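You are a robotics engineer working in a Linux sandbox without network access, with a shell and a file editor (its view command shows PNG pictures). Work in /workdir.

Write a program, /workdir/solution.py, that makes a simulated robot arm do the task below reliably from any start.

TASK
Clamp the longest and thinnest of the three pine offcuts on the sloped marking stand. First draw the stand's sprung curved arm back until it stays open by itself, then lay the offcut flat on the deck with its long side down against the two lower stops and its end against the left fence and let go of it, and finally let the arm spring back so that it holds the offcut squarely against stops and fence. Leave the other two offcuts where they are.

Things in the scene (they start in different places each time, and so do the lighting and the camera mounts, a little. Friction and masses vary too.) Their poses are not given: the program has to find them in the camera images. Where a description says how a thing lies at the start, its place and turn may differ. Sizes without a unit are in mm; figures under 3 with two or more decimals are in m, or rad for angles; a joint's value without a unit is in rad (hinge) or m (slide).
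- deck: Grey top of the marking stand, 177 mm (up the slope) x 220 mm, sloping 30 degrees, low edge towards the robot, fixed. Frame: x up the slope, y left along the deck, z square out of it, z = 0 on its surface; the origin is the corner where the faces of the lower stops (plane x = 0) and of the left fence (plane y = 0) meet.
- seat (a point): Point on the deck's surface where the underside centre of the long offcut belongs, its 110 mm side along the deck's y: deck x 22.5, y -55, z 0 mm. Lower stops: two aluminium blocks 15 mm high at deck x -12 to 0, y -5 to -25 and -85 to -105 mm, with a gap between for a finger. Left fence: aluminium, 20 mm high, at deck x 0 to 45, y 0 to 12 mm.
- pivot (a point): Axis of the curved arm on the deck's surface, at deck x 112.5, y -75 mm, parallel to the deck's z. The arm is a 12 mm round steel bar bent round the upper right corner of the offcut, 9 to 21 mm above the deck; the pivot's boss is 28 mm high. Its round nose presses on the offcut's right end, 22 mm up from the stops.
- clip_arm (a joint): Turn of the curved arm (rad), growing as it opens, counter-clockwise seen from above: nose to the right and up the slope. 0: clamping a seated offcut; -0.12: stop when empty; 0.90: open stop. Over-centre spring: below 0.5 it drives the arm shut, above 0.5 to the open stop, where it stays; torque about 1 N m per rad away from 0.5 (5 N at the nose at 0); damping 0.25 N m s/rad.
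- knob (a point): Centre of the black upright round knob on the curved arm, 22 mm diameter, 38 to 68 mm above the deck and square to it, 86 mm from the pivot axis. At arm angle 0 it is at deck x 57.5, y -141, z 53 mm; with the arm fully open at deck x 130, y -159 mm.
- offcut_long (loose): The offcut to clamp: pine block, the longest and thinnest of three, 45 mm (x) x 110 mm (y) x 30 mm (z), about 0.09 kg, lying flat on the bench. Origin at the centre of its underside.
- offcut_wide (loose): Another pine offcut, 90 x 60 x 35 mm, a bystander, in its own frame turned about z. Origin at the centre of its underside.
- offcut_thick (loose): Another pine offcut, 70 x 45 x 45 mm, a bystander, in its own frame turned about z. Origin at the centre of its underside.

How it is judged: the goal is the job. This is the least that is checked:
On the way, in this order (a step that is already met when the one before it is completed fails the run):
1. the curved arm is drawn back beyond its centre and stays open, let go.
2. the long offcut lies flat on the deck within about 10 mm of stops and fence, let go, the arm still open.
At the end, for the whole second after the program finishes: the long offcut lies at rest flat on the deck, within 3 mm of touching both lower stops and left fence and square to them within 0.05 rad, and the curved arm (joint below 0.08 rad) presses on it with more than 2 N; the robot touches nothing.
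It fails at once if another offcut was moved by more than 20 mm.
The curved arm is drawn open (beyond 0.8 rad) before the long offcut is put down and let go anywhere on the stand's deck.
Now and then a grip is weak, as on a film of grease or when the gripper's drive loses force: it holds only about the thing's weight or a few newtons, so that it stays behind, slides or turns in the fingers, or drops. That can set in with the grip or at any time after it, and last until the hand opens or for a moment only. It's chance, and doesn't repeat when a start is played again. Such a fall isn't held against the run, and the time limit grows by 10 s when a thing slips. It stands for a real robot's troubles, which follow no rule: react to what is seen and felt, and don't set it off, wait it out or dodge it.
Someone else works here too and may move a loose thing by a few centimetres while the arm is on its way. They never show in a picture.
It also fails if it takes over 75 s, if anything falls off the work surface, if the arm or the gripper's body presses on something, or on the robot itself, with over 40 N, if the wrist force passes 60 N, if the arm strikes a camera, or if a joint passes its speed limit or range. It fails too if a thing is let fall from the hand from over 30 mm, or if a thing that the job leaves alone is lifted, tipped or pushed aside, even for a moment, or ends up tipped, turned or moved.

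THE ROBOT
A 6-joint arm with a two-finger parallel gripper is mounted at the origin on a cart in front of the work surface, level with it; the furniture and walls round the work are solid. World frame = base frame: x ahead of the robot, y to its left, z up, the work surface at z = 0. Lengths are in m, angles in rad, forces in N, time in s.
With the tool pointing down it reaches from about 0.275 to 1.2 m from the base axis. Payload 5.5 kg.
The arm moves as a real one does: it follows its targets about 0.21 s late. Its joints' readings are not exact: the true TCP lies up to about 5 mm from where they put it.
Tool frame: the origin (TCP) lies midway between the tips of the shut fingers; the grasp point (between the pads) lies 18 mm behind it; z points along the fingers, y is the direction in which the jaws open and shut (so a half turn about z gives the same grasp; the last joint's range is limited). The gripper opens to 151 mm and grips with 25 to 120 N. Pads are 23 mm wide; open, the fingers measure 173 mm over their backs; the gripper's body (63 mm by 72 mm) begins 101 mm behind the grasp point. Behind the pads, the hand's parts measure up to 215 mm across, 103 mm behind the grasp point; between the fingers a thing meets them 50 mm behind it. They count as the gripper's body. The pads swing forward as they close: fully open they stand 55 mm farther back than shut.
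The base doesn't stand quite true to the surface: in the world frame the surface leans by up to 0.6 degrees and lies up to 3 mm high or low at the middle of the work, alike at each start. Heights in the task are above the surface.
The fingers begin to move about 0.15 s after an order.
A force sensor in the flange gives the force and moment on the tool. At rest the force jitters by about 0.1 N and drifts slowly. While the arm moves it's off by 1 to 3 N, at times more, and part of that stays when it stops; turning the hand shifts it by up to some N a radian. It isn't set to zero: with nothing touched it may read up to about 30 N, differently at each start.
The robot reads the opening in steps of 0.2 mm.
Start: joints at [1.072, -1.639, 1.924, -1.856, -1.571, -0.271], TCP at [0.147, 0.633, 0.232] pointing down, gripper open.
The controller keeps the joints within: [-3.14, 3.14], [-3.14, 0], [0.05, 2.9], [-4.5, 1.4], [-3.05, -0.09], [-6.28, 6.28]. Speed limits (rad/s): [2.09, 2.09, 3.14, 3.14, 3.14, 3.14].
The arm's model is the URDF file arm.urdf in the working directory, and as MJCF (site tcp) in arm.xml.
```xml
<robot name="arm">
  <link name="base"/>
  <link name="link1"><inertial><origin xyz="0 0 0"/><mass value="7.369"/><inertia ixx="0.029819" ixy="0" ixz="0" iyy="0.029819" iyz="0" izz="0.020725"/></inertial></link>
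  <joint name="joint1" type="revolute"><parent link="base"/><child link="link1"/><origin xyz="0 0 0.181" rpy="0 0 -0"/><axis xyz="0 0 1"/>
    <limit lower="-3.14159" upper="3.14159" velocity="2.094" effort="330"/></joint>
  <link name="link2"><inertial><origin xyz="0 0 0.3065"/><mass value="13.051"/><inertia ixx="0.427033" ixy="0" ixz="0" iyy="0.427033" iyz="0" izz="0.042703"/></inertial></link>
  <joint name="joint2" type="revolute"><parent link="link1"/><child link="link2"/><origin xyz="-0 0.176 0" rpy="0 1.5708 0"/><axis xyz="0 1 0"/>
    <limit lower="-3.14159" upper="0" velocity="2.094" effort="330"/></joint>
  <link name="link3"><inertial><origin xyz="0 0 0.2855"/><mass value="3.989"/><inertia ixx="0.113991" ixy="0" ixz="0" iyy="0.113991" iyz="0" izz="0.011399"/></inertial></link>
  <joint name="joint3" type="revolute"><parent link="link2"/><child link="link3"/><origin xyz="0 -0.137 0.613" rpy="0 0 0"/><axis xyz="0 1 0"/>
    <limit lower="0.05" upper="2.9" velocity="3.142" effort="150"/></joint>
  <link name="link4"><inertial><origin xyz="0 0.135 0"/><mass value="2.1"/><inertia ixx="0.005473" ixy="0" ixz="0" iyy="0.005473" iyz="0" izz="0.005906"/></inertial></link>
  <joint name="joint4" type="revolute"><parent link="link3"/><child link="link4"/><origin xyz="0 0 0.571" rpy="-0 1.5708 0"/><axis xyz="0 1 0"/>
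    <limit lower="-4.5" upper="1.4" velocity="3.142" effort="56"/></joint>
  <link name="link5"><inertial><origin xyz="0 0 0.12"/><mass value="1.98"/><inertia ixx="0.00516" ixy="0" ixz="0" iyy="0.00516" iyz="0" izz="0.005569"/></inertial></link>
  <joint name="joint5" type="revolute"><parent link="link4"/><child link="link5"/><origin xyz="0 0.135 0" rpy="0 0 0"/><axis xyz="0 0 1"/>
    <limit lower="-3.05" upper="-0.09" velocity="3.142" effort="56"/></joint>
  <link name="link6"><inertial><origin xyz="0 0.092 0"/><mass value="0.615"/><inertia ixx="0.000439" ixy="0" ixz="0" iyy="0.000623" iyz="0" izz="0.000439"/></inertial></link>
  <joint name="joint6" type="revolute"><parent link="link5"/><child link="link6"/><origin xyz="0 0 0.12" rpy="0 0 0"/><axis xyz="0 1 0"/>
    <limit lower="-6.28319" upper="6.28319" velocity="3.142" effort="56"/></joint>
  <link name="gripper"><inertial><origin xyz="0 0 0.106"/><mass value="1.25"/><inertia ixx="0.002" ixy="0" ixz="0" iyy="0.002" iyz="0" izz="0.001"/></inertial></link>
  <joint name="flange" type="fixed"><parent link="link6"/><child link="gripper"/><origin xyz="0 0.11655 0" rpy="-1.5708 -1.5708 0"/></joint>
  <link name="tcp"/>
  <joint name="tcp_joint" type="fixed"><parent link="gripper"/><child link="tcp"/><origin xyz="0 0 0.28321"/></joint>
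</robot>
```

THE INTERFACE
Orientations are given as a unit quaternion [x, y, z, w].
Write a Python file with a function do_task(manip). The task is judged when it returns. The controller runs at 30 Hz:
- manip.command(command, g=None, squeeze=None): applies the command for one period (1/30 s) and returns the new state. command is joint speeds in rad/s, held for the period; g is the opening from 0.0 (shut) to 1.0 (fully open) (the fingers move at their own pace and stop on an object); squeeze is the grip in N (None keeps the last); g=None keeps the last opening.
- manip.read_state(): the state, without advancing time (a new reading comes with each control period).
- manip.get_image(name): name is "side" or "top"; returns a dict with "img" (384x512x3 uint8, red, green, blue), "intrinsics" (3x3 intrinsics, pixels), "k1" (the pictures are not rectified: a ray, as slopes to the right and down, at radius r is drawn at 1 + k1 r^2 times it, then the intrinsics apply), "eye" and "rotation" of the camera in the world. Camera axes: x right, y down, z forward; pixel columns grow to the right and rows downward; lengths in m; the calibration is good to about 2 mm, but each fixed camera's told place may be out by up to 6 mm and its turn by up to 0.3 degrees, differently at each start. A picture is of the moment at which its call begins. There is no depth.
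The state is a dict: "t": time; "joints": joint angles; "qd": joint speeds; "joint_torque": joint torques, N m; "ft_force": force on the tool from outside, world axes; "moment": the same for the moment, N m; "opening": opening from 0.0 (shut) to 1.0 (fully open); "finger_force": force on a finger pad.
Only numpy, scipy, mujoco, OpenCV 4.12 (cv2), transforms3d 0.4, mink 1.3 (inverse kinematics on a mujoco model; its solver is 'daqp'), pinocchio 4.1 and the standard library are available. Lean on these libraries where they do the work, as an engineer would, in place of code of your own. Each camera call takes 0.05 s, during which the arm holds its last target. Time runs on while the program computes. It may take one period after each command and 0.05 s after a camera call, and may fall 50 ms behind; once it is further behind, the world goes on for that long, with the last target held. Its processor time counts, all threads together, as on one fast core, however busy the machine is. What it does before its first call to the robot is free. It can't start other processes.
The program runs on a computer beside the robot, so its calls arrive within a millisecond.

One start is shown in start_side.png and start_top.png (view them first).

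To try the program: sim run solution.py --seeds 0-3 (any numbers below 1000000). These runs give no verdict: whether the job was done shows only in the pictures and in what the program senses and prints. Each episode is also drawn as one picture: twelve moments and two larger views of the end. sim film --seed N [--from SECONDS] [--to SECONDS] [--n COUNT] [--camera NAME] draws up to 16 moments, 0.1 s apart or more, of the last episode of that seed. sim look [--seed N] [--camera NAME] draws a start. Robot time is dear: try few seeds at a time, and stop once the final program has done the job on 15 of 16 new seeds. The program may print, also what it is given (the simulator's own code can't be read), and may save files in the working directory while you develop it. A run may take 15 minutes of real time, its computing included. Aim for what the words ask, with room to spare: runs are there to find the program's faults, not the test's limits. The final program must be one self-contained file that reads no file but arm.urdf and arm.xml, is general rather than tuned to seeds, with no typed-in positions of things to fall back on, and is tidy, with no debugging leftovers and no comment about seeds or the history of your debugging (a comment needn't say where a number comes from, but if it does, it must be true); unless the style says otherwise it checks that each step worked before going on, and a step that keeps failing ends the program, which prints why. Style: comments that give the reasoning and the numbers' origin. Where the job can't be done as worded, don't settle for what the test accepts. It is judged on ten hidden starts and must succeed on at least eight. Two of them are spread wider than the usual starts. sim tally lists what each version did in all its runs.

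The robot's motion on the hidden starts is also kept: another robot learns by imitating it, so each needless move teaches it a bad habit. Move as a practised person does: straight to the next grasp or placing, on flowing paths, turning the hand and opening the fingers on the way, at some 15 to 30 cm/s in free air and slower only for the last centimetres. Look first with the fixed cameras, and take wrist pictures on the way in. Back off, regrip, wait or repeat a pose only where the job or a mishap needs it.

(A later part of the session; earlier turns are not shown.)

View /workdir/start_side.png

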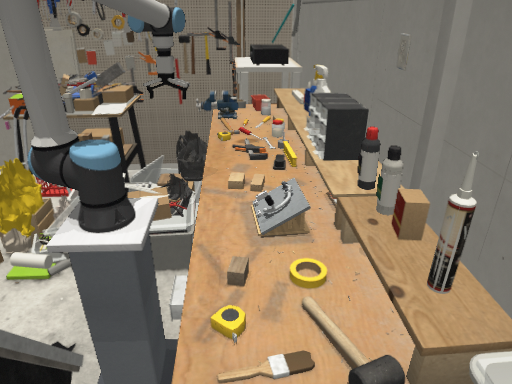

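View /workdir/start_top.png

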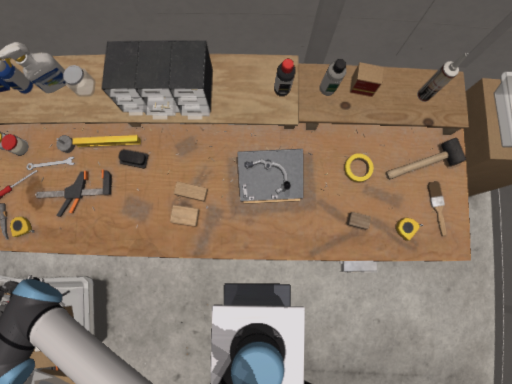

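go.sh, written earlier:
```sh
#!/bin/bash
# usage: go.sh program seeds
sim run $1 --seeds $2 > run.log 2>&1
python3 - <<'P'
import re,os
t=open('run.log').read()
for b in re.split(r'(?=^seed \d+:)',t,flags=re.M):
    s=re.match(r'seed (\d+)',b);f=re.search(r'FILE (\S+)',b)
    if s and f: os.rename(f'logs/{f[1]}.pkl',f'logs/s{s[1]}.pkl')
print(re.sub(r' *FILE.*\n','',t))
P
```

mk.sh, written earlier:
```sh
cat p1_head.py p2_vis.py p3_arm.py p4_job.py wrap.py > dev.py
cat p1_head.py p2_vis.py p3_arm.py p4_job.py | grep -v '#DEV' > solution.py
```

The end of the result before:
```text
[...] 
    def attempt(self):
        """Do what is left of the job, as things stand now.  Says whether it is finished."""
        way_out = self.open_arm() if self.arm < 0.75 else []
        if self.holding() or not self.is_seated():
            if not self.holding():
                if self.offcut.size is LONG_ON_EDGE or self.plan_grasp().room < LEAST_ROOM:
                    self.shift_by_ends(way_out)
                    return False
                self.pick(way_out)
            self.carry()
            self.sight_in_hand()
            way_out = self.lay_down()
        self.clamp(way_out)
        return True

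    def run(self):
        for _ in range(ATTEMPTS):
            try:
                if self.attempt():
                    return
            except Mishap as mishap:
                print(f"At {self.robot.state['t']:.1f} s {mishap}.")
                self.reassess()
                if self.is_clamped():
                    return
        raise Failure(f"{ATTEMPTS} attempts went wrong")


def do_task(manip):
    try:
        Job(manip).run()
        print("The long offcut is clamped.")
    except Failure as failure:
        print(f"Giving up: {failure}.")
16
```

```bash
cd /workdir && sh mk.sh && cat p1_head.py p2_vis.py
```

```bash
cd /workdir && cat p3_arm.py; cat mk.sh go.sh
```

```bash
cd /workdir && cat p4_job.py
```

```text
"""Clamp the long pine offcut on the sloped marking stand.

The stand and the offcuts are found by fitting boxes of their known sizes to the edges in the two
fixed cameras.  The hand draws the curved arm open by its knob, fetches the offcut, feels it into
the corner of stops and fence, and eases the arm shut.  Each step is checked by sight or touch.

Units are m, rad, N and s.  A pose is a 4x4 matrix.  Sizes come from the task's description unless
a comment says otherwise.
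"""
from collections import deque, namedtuple
from itertools import product

import cv2
import mujoco
import numpy as np
from scipy.spatial.transform import Rotation

cv2.setNumThreads(1)  # all threads' time is charged, so more of them gain nothing

X, Y, Z = np.eye(3)
DT = 1 / 30

# The offcuts, as boxes with the origin at the centre of the underside.
LONG = np.array([0.045, 0.110, 0.030])
LONG_ON_EDGE = LONG[::-1]  # as it may lie after a fall
WIDE = np.array([0.060, 0.090, 0.035])
THICK = np.array([0.045, 0.070, 0.045])

# The stand, in the deck's frame.  The slab's thickness, its place in that frame and the origin's
# height above the bench are not described; they are means over pictures of twenty starts.
SLOPE = np.radians(30)
SLAB = np.array([0.177, 0.220, 0.010])
SLAB_ORIGIN = np.array([0.0665, -0.085, -0.010])
DECK_HEIGHT = 0.030
SEAT = np.array([0.0225, -0.055, 0.0])
PIVOT = np.array([0.1125, -0.075, 0.0])
KNOB_LEVER = np.array([-0.055, -0.066, 0.0])  # from the pivot, at arm angle 0
ARM_EMPTY, ARM_OPEN = -0.12, 0.90
# What stands on the deck with the arm open, as (centre of the underside, size).
FITTINGS = [((-0.006, -0.015, 0), (0.012, 0.020, 0.015)),  # the two stops
            ((-0.006, -0.095, 0), (0.012, 0.020, 0.015)),
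            ((0.0225, 0.006, 0), (0.045, 0.012, 0.020)),  # the fence
            ((0.120, -0.085, 0), (0.044, 0.190, 0.030)),  # the arm and its spring, as pictured
            ((0.130, -0.159, 0), (0.022, 0.022, 0.068))]  # the knob

# The part of the bench that is searched: its full depth, and as far aside as the job can lie.
BENCH_LOW, BENCH_HIGH = (0.33, -0.55), (0.80, 0.55)
# Over the stand, the joints put the hand this much beyond where the cameras see it (mean of trials).
HAND_EYE = np.array([0.005, 0, 0])


class Failure(Exception):
    """A step that can't be done; the message says why."""


class Mishap(Exception):
    """A step that went wrong this time, so the scene needs a fresh look."""


# ---------------------------------------------------------------------------------- geometry

def pose(position=(0, 0, 0), turn=(0, 0, 0)):
    """The pose at a position, turned by a rotation vector."""
    result = np.eye(4)
    result[:3, :3] = cv2.Rodrigues(np.array(turn, float))[0]
    result[:3, 3] = position
    return result


def inverse(frame):
    return np.linalg.inv(frame)


def apply(frame, points):
    return points @ frame[:3, :3].T + frame[:3, 3]


def turn_of(frame):
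    return Rotation.from_matrix(frame[:3, :3]).as_rotvec()


def shifted(frame, offset):
    """The same pose, moved by an offset in the parent's axes."""
    return pose(offset) @ frame


def between(start, end, moved, turned):
    """A pose part of the way from one to another, with separate shares of the move and the turn."""
    return shifted(start @ pose(turn=turned * turn_of(inverse(start) @ end)),
                   moved * (end - start)[:3, 3])


def knob_at(angle):
    """The foot of the knob's axis on the deck."""
    return PIVOT + apply(pose(turn=angle * Z), KNOB_LEVER)


def stand_planes(deck):
    """The stand as a wedge down to the bench: points p inside have normals @ p < offsets."""
    uphill = np.cross(deck[:3, 1], Z)
    normals = np.array([deck[:3, 2], uphill, -uphill, deck[:3, 1], -deck[:3, 1]])
    centre = apply(deck, SLAB_ORIGIN + SLAB[2] * Z)
    half_run = SLAB[0] / 2 * np.cos(SLOPE)
    return normals, normals @ centre + [0, half_run, half_run, SLAB[1] / 2, SLAB[1] / 2]


def stand_clearance(deck, points):
    normals, offsets = stand_planes(deck)
    return (points @ normals.T - offsets).max(-1)


def box_clearance(frame, size, points):
    """Distance of points from a box; negative inside."""
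    beyond = np.abs(apply(inverse(frame), points) - size[2] / 2 * Z) - np.divide(size, 2)
    return np.linalg.norm(np.maximum(beyond, 0), axis=-1) + np.minimum(beyond.max(-1), 0)


def lined_up(frame, reference):
    """Of a box's two equal poses, half a turn apart, the one that heads like the reference."""
    return frame if frame[:3, 0] @ reference[:3, 0] >= 0 else frame @ pose(turn=np.pi * Z)


# ------------------------------------------------------------------------------------ vision

def tint(rgb):
    """Log green/red, log blue/green, log green.  The first two don't change in shadow."""
    log = np.log(rgb + 2.0)
    return np.stack([log[..., 1] - log[..., 0], log[..., 2] - log[..., 1], log[..., 1]], -1)


class View:
    """One picture, with what is known to stand in the way in it."""

    def __init__(self, shot, capsules, eye_shift=0.0, deck=None, pine=None):
        self.rgb = shot["img"].astype(np.float32)
        self.intrinsics, self.k1 = np.asarray(shot["intrinsics"]), shot["k1"]
        self.eye = np.asarray(shot["eye"]) + eye_shift
        self.axes = Rotation.from_quat(shot["rotation"]).as_matrix()
        self.capsules, self.deck, self.pine = capsules, deck, pine

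    def pixels(self, points):
        local = (points - self.eye) @ self.axes
        ray = local[..., :2] / local[..., 2:]
        ray = ray * (1 + self.k1 * (ray[..., :1] ** 2 + ray[..., 1:] ** 2))
        return ray * self.intrinsics[[0, 1], [0, 1]] + self.intrinsics[:2, 2]

    def colours(self, pixels):
        """Colours at a two-dimensional array of pixel positions."""
        return cv2.remap(self.rgb, pixels.astype(np.float32), None, cv2.INTER_LINEAR,
                         borderMode=cv2.BORDER_REPLICATE)

    def hidden(self, points):
        """Which of the points (n x 3) lie behind the robot or the stand."""
        rays = points - self.eye
        starts, ends, radii = self.capsules
        # Nearest approach of each line of sight to each capsule's axis.
        axis, gap = ends - starts, starts - self.eye
        rr, aa = (rays ** 2).sum(1)[:, None], (axis ** 2).sum(1)
        ra, rg, ag = rays @ axis.T, rays @ gap.T, (axis * gap).sum(1)
        along = np.clip((ra * rg - rr * ag) / (rr * aa - ra ** 2 + 1e-12), 0, 1)
        depth = np.clip((rg + along * ra) / rr, 0, 1)
        miss = gap + along[..., None] * axis - depth[..., None] * rays[:, None]
        result = ((miss ** 2).sum(2) < radii ** 2).any(1)
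        if self.deck is not None:
            normals, offsets = stand_planes(self.deck)
            rate = rays @ normals.T
            crossing = (offsets - normals @ self.eye) / np.where(rate == 0, 1e-12, rate)
            enters = np.where(rate < 0, crossing, 0).max(1)
            leaves = np.where(rate >= 0, crossing, 1).min(1)
            result |= enters < np.minimum(leaves, 0.99)  # 0.99 spares what lies on the deck
        return result

    def carry_along(self, motion):
        """Move the camera with a held thing, so that an earlier picture fits its present pose."""
        starts, ends, radii = self.capsules
        self.capsules = apply(motion, starts), apply(motion, ends), radii
        self.eye, self.axes, self.deck = apply(motion, self.eye), motion[:3, :3] @ self.axes, None

    def plan_view(self, frame, low, high, cell):
        """The picture redrawn on the frame's x-y plane (rows x, columns y), and its points."""
        xs, ys = np.arange(low[0], high[0], cell), np.arange(low[1], high[1], cell)
        points = np.stack(np.broadcast_arrays(xs[:, None], ys, 0.0), -1)
        return self.colours(self.pixels(apply(frame, points))), points


def box_edges(size, eye):
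    """The box's edges that face an eye, cut into pieces of about 22 mm.

    Gives five points per piece, and whether the piece is part of the outline or a crease.
    """
    low = size * [-0.5, -0.5, 0]
    bounds = (low, low + size)
    faces_eye = (eye < bounds[0], eye > bounds[1])
    pieces, outline = [], []
    for axis, i, j in product(range(3), (0, 1), (0, 1)):
        b, c = (axis + 1) % 3, (axis + 2) % 3
        seen = int(faces_eye[i][b]) + int(faces_eye[j][c])
        count = round(size[axis] / 0.022)
        if seen and count:
            points = np.empty((count * 5, 3))
            points[:, axis] = low[axis] + size[axis] * np.linspace(0.08, 0.92, count * 5)
            points[:, b], points[:, c] = bounds[i][b], bounds[j][c]
            pieces.append(points.reshape(count, 5, 3))
            outline += [seen == 1] * count
    return np.concatenate(pieces), np.array(outline)


def grey_edge(inner, outer, outline, view):
    """Strength of a step from the grey slab to wood, which has far less blue for its red."""
    step = (inner - outer)[..., :2].sum(-1)
    return np.maximum(step, 0) / 0.3 * outline[:, None]


def pine_edge(inner, outer, outline, view):
    """Strength of a step from pine to something else; about 1 for a plain offcut's edge.

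    On the bench the hue steps by only some 0.06 and the brightness by 0.2; grain makes steps of
    0.015 and 0.04.  Roots keep the far stronger edges of other things from outvoting these.
    """
    hue = np.linalg.norm((inner - outer)[..., :2], axis=-1)
    if view.pine is None:
        right_way = inner[..., 0] > outer[..., 0]  # all three are less red than the bench
    else:
        off_in, off_out = (np.linalg.norm(side[..., :2] - view.pine, axis=-1)
                           for side in (inner, outer))
        right_way = off_in < off_out
    shade = np.abs(inner - outer)[..., 2]
    return (0.7 * np.sqrt(np.maximum(hue - 0.015, 0) / 0.045) * (right_way & outline[:, None])
            + 0.4 * np.sqrt(np.clip(shade - 0.04, 0, 0.4) / 0.16))


# frame: the fitted pose; support: the share of the visible outline that lies on an edge;
# strength: the outline's mean edge strength; seen: the visible share in the best view.
Fit = namedtuple("Fit", "frame size support strength seen")
PROFILE_STEP = 0.25  # pixels


def edge_profiles(view, size, frame, nudged, reach, strength_of):
    """Edge strength across each visible piece of edge, and how each nudge shifts the piece."""
    pieces, outline = box_edges(size, apply(inverse(frame), view.eye))
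    pixels = view.pixels(apply(frame, pieces))
    run = pixels[:, -1] - pixels[:, 0]
    length = np.linalg.norm(run, axis=1)
    usable = length > 1.5  # an edge seen end-on tells nothing
    visible = usable & ~view.hidden(apply(frame, pieces[:, 2]))
    seen = (visible & outline).sum() / (usable & outline).sum()
    if not (visible & outline).any():
        return None
    pieces, outline, pixels = pieces[visible], outline[visible], pixels[visible]
    normal = run[visible][:, ::-1] * [1, -1] / length[visible, None]
    outward = pixels[:, 2] - view.pixels(apply(frame, size[2] / 2 * Z))
    normal *= np.where((normal * outward).sum(1) < 0, -1, 1)[:, None]
    shifts = np.stack([((view.pixels(apply(other, pieces[:, 2])) - pixels[:, 2]) * normal).sum(1)
                       for other in nudged], 1)
    across = np.arange(-reach - 4, reach + 5) * PROFILE_STEP
    samples = pixels[:, :, None] + across[:, None] * normal[:, None, None]
    rgb = view.colours(samples.reshape(-1, len(across), 2)).reshape(len(pieces), 5, -1, 3)
    tints = tint(rgb.mean(1))
    # Colours are compared one pixel to either side, as the pictures are blurred by about that.
    return strength_of(tints[:, :-8], tints[:, 8:], outline, view), shifts, outline, seen


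def fit_box(views, size, frame, moves, strength_of=pine_edge, rounds=3):
    """Fit a box to the pictures by trying a grid of small moves, finer in each round.

    Each move is a function from -1..1 to a changed pose; together they span the search.
    """
    reach = 32  # profile steps to either side: 8 pixels, some 25 mm
    ticks = np.linspace(-1, 1, 11 if len(moves) < 4 else 7)
    grid = np.stack(np.meshgrid(*[ticks] * len(moves)), -1).reshape(-1, len(moves))
    for scale in 0.4 ** np.arange(rounds):
        nudged = [move(frame, scale) for move in moves]
        found = [edge_profiles(view, size, frame, nudged, reach, strength_of) for view in views]
        found = [item for item in found if item is not None]
        if not found:
            return Fit(frame, size, 0.0, 0.0, 0.0)
        profiles, shifts, outline = (np.concatenate([item[k] for item in found]) for k in range(3))
        place = np.clip(grid @ shifts.T / PROFILE_STEP + reach, 0, 2 * reach - 1e-6)
        cell, rows = place.astype(int), np.arange(len(profiles))
        strength = profiles[rows, cell] + (place - cell) * np.diff(profiles)[rows, cell]
        best = np.argmax(strength.sum(1) - 0.01 * (grid ** 2).sum(1))  # a tie stays put
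        for move, amount in zip(moves, grid[best]):
            frame = move(frame, scale * amount)
    strength = strength[best, outline]
    return Fit(frame, size, (strength > 0.5).mean(), strength.mean(),
               max(item[3] for item in found))


def merit(fit):
    return fit.support + 0.2 * fit.strength


def slide(offset):
    return lambda frame, amount: frame @ pose(amount * offset)


def swivel(turn):
    return lambda frame, amount: frame @ pose(turn=amount * turn)


LYING = (slide(0.010 * X), slide(0.010 * Y), swivel(0.12 * Z))


def rectangle_candidates(view, size, plane, low, high, count):
    """Likely poses for a box standing on a plane, from its top face's four edges."""
    cell, reach = 0.004, 0.07
    top = plane @ pose(size[2] * Z)
    rgb, points = view.plan_view(top, np.subtract(low, reach), np.add(high, reach), cell)
    tints = tint(rgb)
    if view.pine is None:
        # In pictures the offcuts' hues lie 0.05 to 0.11 and 0.02 to 0.09 above the bench's.
        likeness = tints[..., 0]
        excess = tints[..., :2] - np.median(tints[::3, ::3, :2], axis=(0, 1))
        woody = (np.abs(excess - [0.085, 0.05]) < [0.06, 0.07]).all(-1)
    else:
        likeness = -np.minimum(np.linalg.norm(tints[..., :2] - view.pine, axis=-1), 0.2)
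        woody = likeness > -0.07
    woody = cv2.blur(woody.astype(np.float32), (3, 3))
    images = [cv2.GaussianBlur(image.astype(np.float32), (0, 0), 0.7)
              for image in (likeness / 0.08, tints[..., 2] / 0.4)]
    slopes = [(cv2.Sobel(image, -1, 0, 1, ksize=1), cv2.Sobel(image, -1, 1, 0, ksize=1))
              for image in images]
    pad = round(reach / cell)
    rows, cols = rgb.shape[0] - 2 * pad, rgb.shape[1] - 2 * pad

    def edge_mean(image, centre, run):
        offsets = np.rint((centre + np.linspace(-0.4, 0.4, 6)[:, None] * run) / cell).astype(int)
        return sum(image[pad + r:pad + r + rows, pad + c:pad + c + cols] for r, c in offsets) / 6

    yaws = np.radians(np.arange(-90, 90, 7.5))
    scores = np.zeros((len(yaws), rows, cols), np.float32)
    for score, yaw in zip(scores, yaws):
        axes = pose(turn=yaw * Z)[:2, :2].T
        score += 4 * np.log(np.minimum(edge_mean(woody, 0, size[1] * axes[1]), 0.8) + 0.05)
        for k in (0, 1):
            hue, shade = (float(axes[k, 0]) * dx + float(axes[k, 1]) * dy for dx, dy in slopes)
            for sign in (-1, 1):
                edge = (sign * size[k] / 2 * axes[k], size[1 - k] * axes[1 - k])
                step = (np.maximum(-sign * edge_mean(hue, *edge), 0)
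                        + np.minimum(np.abs(edge_mean(shade, *edge)), 0.5))
                score += np.log(np.minimum(step, 1.0) + 0.1)  # logs: all four edges must show
    best, which = scores.max(0), scores.argmax(0)
    result = []
    for _ in range(count):
        r, c = np.unravel_index(best.argmax(), best.shape)
        result.append(plane @ pose(points[pad + r, pad + c], yaws[which[r, c]] * Z))
        best[max(r - 4, 0):r + 5, max(c - 4, 0):c + 5] = -np.inf
    return result


def face_tint(view, fit):
    """The hue of a box's top face, where it is in view; None if it is all hidden."""
    spots = np.array(list(product((-0.25, 0, 0.25), np.linspace(-0.4, 0.4, 7), [1]))) * fit.size
    spots = apply(fit.frame, spots)
    spots = spots[~view.hidden(spots)]
    if not len(spots):
        return None
    return np.median(tint(view.colours(view.pixels(spots)[None]))[0, :, :2], axis=0)


def find_deck(top, side):
    """The deck's pose, and for each camera the shift of its eye that agrees with that pose."""
    cell = 0.004
    centre_height = DECK_HEIGHT + SLAB_ORIGIN[0] * np.sin(SLOPE)
    rgb, points = top.plan_view(pose(centre_height * Z), BENCH_LOW, BENCH_HIGH, cell)
    blueness = tint(rgb)[..., :2].sum(-1)
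    footprint = (SLAB[0] * np.cos(SLOPE), SLAB[1])
    boxes = []
    # The bench sets the median.  The deck's grey varies, and so does the level that cuts it out.
    for level in np.median(blueness) + np.array([0.22, 0.28, 0.34, 0.42]):
        grey = cv2.morphologyEx((blueness > level).astype(np.uint8), cv2.MORPH_OPEN,
                                np.ones((9, 9), np.uint8))
        count, labels = cv2.connectedComponents(grey)
        boxes += [cv2.minAreaRect(points[labels == k][:, :2].astype(np.float32))
                  for k in range(1, count)]

    def misfit(box):
        return np.abs(np.sort(box[1]) - footprint).max()

    if not boxes or min(map(misfit, boxes)) > 0.035:
        raise Failure("the stand's grey deck can't be made out")
    centre, sides, degrees = min(boxes, key=misfit)
    yaw = np.radians((degrees + 90 * (sides[0] > sides[1]) + 90) % 180 - 90)
    slab = pose([*centre, centre_height], yaw * Z) @ pose(turn=-SLOPE * Y) @ pose(-SLAB[2] * Z)

    def spin(frame, amount):
        return pose(frame[:3, 3], 0.06 * amount * Z) @ pose(-frame[:3, 3]) @ frame

    moves = (lambda frame, amount: shifted(frame, 0.015 * amount * X),
             lambda frame, amount: shifted(frame, 0.025 * amount * Y), spin)
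    from_top = fit_box([top], SLAB, slab, moves, grey_edge, rounds=4)
    from_side = fit_box([side], SLAB, from_top.frame, moves, grey_edge, rounds=4)
    if from_top.support < 0.6:
        raise Failure("the deck's outline doesn't fit the picture")
    # The cameras' mounting errors are alike and independent, so x is their mean.  The side camera
    # looks along y at a slant, which doubles its error there and leaves it a fifth of the weight.
    gap = from_side.frame[:3, 3] - from_top.frame[:3, 3]
    shift = gap * [0.5, 0.2, 0] * (from_side.support > 0.5)
    shift = shift + HAND_EYE
    deck = shifted(from_top.frame, shift) @ pose(-SLAB_ORIGIN)
    return deck, {"top": shift, "side": shift - gap}


def overlap(a, b):
    """Whether two fits are of the same thing: no two offcuts' centres can be within 45 mm."""
    return np.linalg.norm(a.frame[:2, 3] - b.frame[:2, 3]) < 0.040


def find_offcuts(top):
    """Fits of the long, the wide and the thick offcut: the best three that don't overlap."""
    fits = [[fit_box([top], size, frame, LYING)
             for frame in rectangle_candidates(top, size, np.eye(4), BENCH_LOW, BENCH_HIGH, 3)]
            for size in (LONG, WIDE, THICK)]
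    trios = [(a, b, c) for a, b, c in product(*fits)
             if not (overlap(a, b) or overlap(a, c) or overlap(b, c))]
    trio = max(trios, key=lambda fits: sum(fit.support for fit in fits), default=None)
    if trio is None or trio[0].support < 0.7:
        raise Failure("the long offcut can't be made out")
    return trio


def find_long_offcut(views, deck, others):
    """The long offcut wherever it has come to lie; None if it isn't seen."""
    def is_possible(fit):
        underside = np.array(list(product((-0.5, 0, 0.5), (-0.5, 0, 0.5), [0]))) * fit.size
        underside = apply(fit.frame, underside)
        depth = min(underside[:, 2].min(), stand_clearance(deck, underside).min(),
                    *(box_clearance(deck @ pose(place), size, underside).min() for place, size in FITTINGS[:3]))
        return fit.seen > 0.5 and depth > -0.005 and not any(overlap(fit, other) for other in others)

    def settle(fit, change):
        """Fit again from a changed pose, now with all six ways to move."""
        fit = fit._replace(frame=fit.frame @ change)
        for moves in (LYING, (slide(0.01 * Z), swivel(0.15 * X), swivel(0.25 * Y))) * 2:
            fit = fit_box(views, fit.size, fit.frame, moves, rounds=2)
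        return fit

    def lying_on(plane, size, low, high):
        return [fit_box(views, size, frame, LYING)
                for frame in rectangle_candidates(views[0], size, plane, low, high, 3)]

    flat = [fit for size in (LONG, LONG_ON_EDGE)
            for fit in lying_on(np.eye(4), size, BENCH_LOW, BENCH_HIGH)
            + lying_on(deck, size, (0.015, -0.19), (0.14, 0.02))]
    fits = list(filter(is_possible, flat))
    if not any(fit.support > 0.9 for fit in fits):
        # It may lean on something with an end or a side raised, or perch level on the stops.
        leaning = [pose(rise * Z, sign * turn) for sign in (1, -1)
                   for turn, rise in ((0.25 * X, 0.014), (0.4 * Y, 0.009))]
        perch = deck @ pose(0.015 * Z, SLOPE * Y)
        more = [settle(fit, change) for fit in sorted(flat, key=merit)[-3:] for change in leaning]
        more += [settle(fit, np.eye(4)) for fit in lying_on(perch, LONG, (-0.02, -0.12), (0.03, 0))]
        fits += [fit for fit in more if fit.support > 0.88 and is_possible(fit)]
    best = max(fits, key=merit, default=None)
    return best if best and best.support > 0.8 else None


def fit_held(views, expected):
    """The long offcut between the pads, where it may have slid or turned."""
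    slides = (slide(0.012 * X), slide(0.015 * Y), slide(0.009 * Z))
    fit = fit_box(views, LONG, expected, slides)
    if fit.support < 0.88 or (np.abs((inverse(expected) @ fit.frame)[1:3, 3]) > (0.013, 0.008)).any():
        starts = [expected @ pose((0, along, -down), pitch * X) for along, down, pitch
                  in product((-0.022, 0, 0.022), (0, 0.013), (-0.6, -0.3, 0, 0.3, 0.6))]
        rough = [fit_box(views, LONG, frame, (*slides, swivel(0.15 * X)), rounds=2) for frame in starts]
        best = fit_box(views, LONG, max(rough, key=merit).frame, (*slides, swivel(0.15 * X)), rounds=4)
        if merit(best) > merit(fit) + 0.05:
            return best
    return fit


class Clutter:
    """Tools and other things on the bench, known only by a hue that is unlike any wood's."""

    CELL, HEIGHT = 0.004, 0.045  # in the pictures none of them stands taller than the offcuts

    def __init__(self, top):
        rgb, points = top.plan_view(pose(self.HEIGHT / 2 * Z), BENCH_LOW, BENCH_HIGH, self.CELL)
        hues = tint(rgb)[..., :2]
        odd = np.linalg.norm(hues - np.median(hues, axis=(0, 1)), axis=-1) > 0.25
        odd[odd] = ~top.hidden(points[odd] + self.HEIGHT / 2 * Z)
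        odd &= stand_clearance(top.deck, points) > 0.015  # the stand is known better than this
        odd = cv2.morphologyEx(odd.astype(np.uint8), cv2.MORPH_OPEN, np.ones((3, 3), np.uint8))
        self.distance = cv2.distanceTransform(1 - odd, cv2.DIST_L2, 3) * self.CELL

    def clearance(self, points):
        cells = np.rint((points[..., :2] - BENCH_LOW) / self.CELL).astype(int)
        cells = np.clip(cells, 0, np.subtract(self.distance.shape, 1))
        return np.maximum(self.distance[cells[..., 0], cells[..., 1]], points[..., 2] - self.HEIGHT)


def arm_angle(views, deck):
    """The curved arm's angle, from the black knob's place on its arc; None if it isn't seen."""
    angles = np.arange(ARM_EMPTY - 0.2, ARM_OPEN + 0.2, 0.02)
    spots = apply(deck, np.array([knob_at(angle) for angle in angles])[:, None]
                  + np.outer([0.048, 0.054, 0.060], Z))
    for view in views:
        shade = view.colours(view.pixels(spots)).mean((1, 2))
        visible = ~view.hidden(spots[:, 1])
        if not visible.any():
            continue
        # The knob has about a quarter of the deck's brightness; shadows have over half.
        dark = visible & (shade < 0.45 * np.percentile(shade[visible], 75))
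        if dark.sum() >= 6 and np.ptp(angles[dark]) < 0.5:
            return angles[dark].mean()
    return None
```

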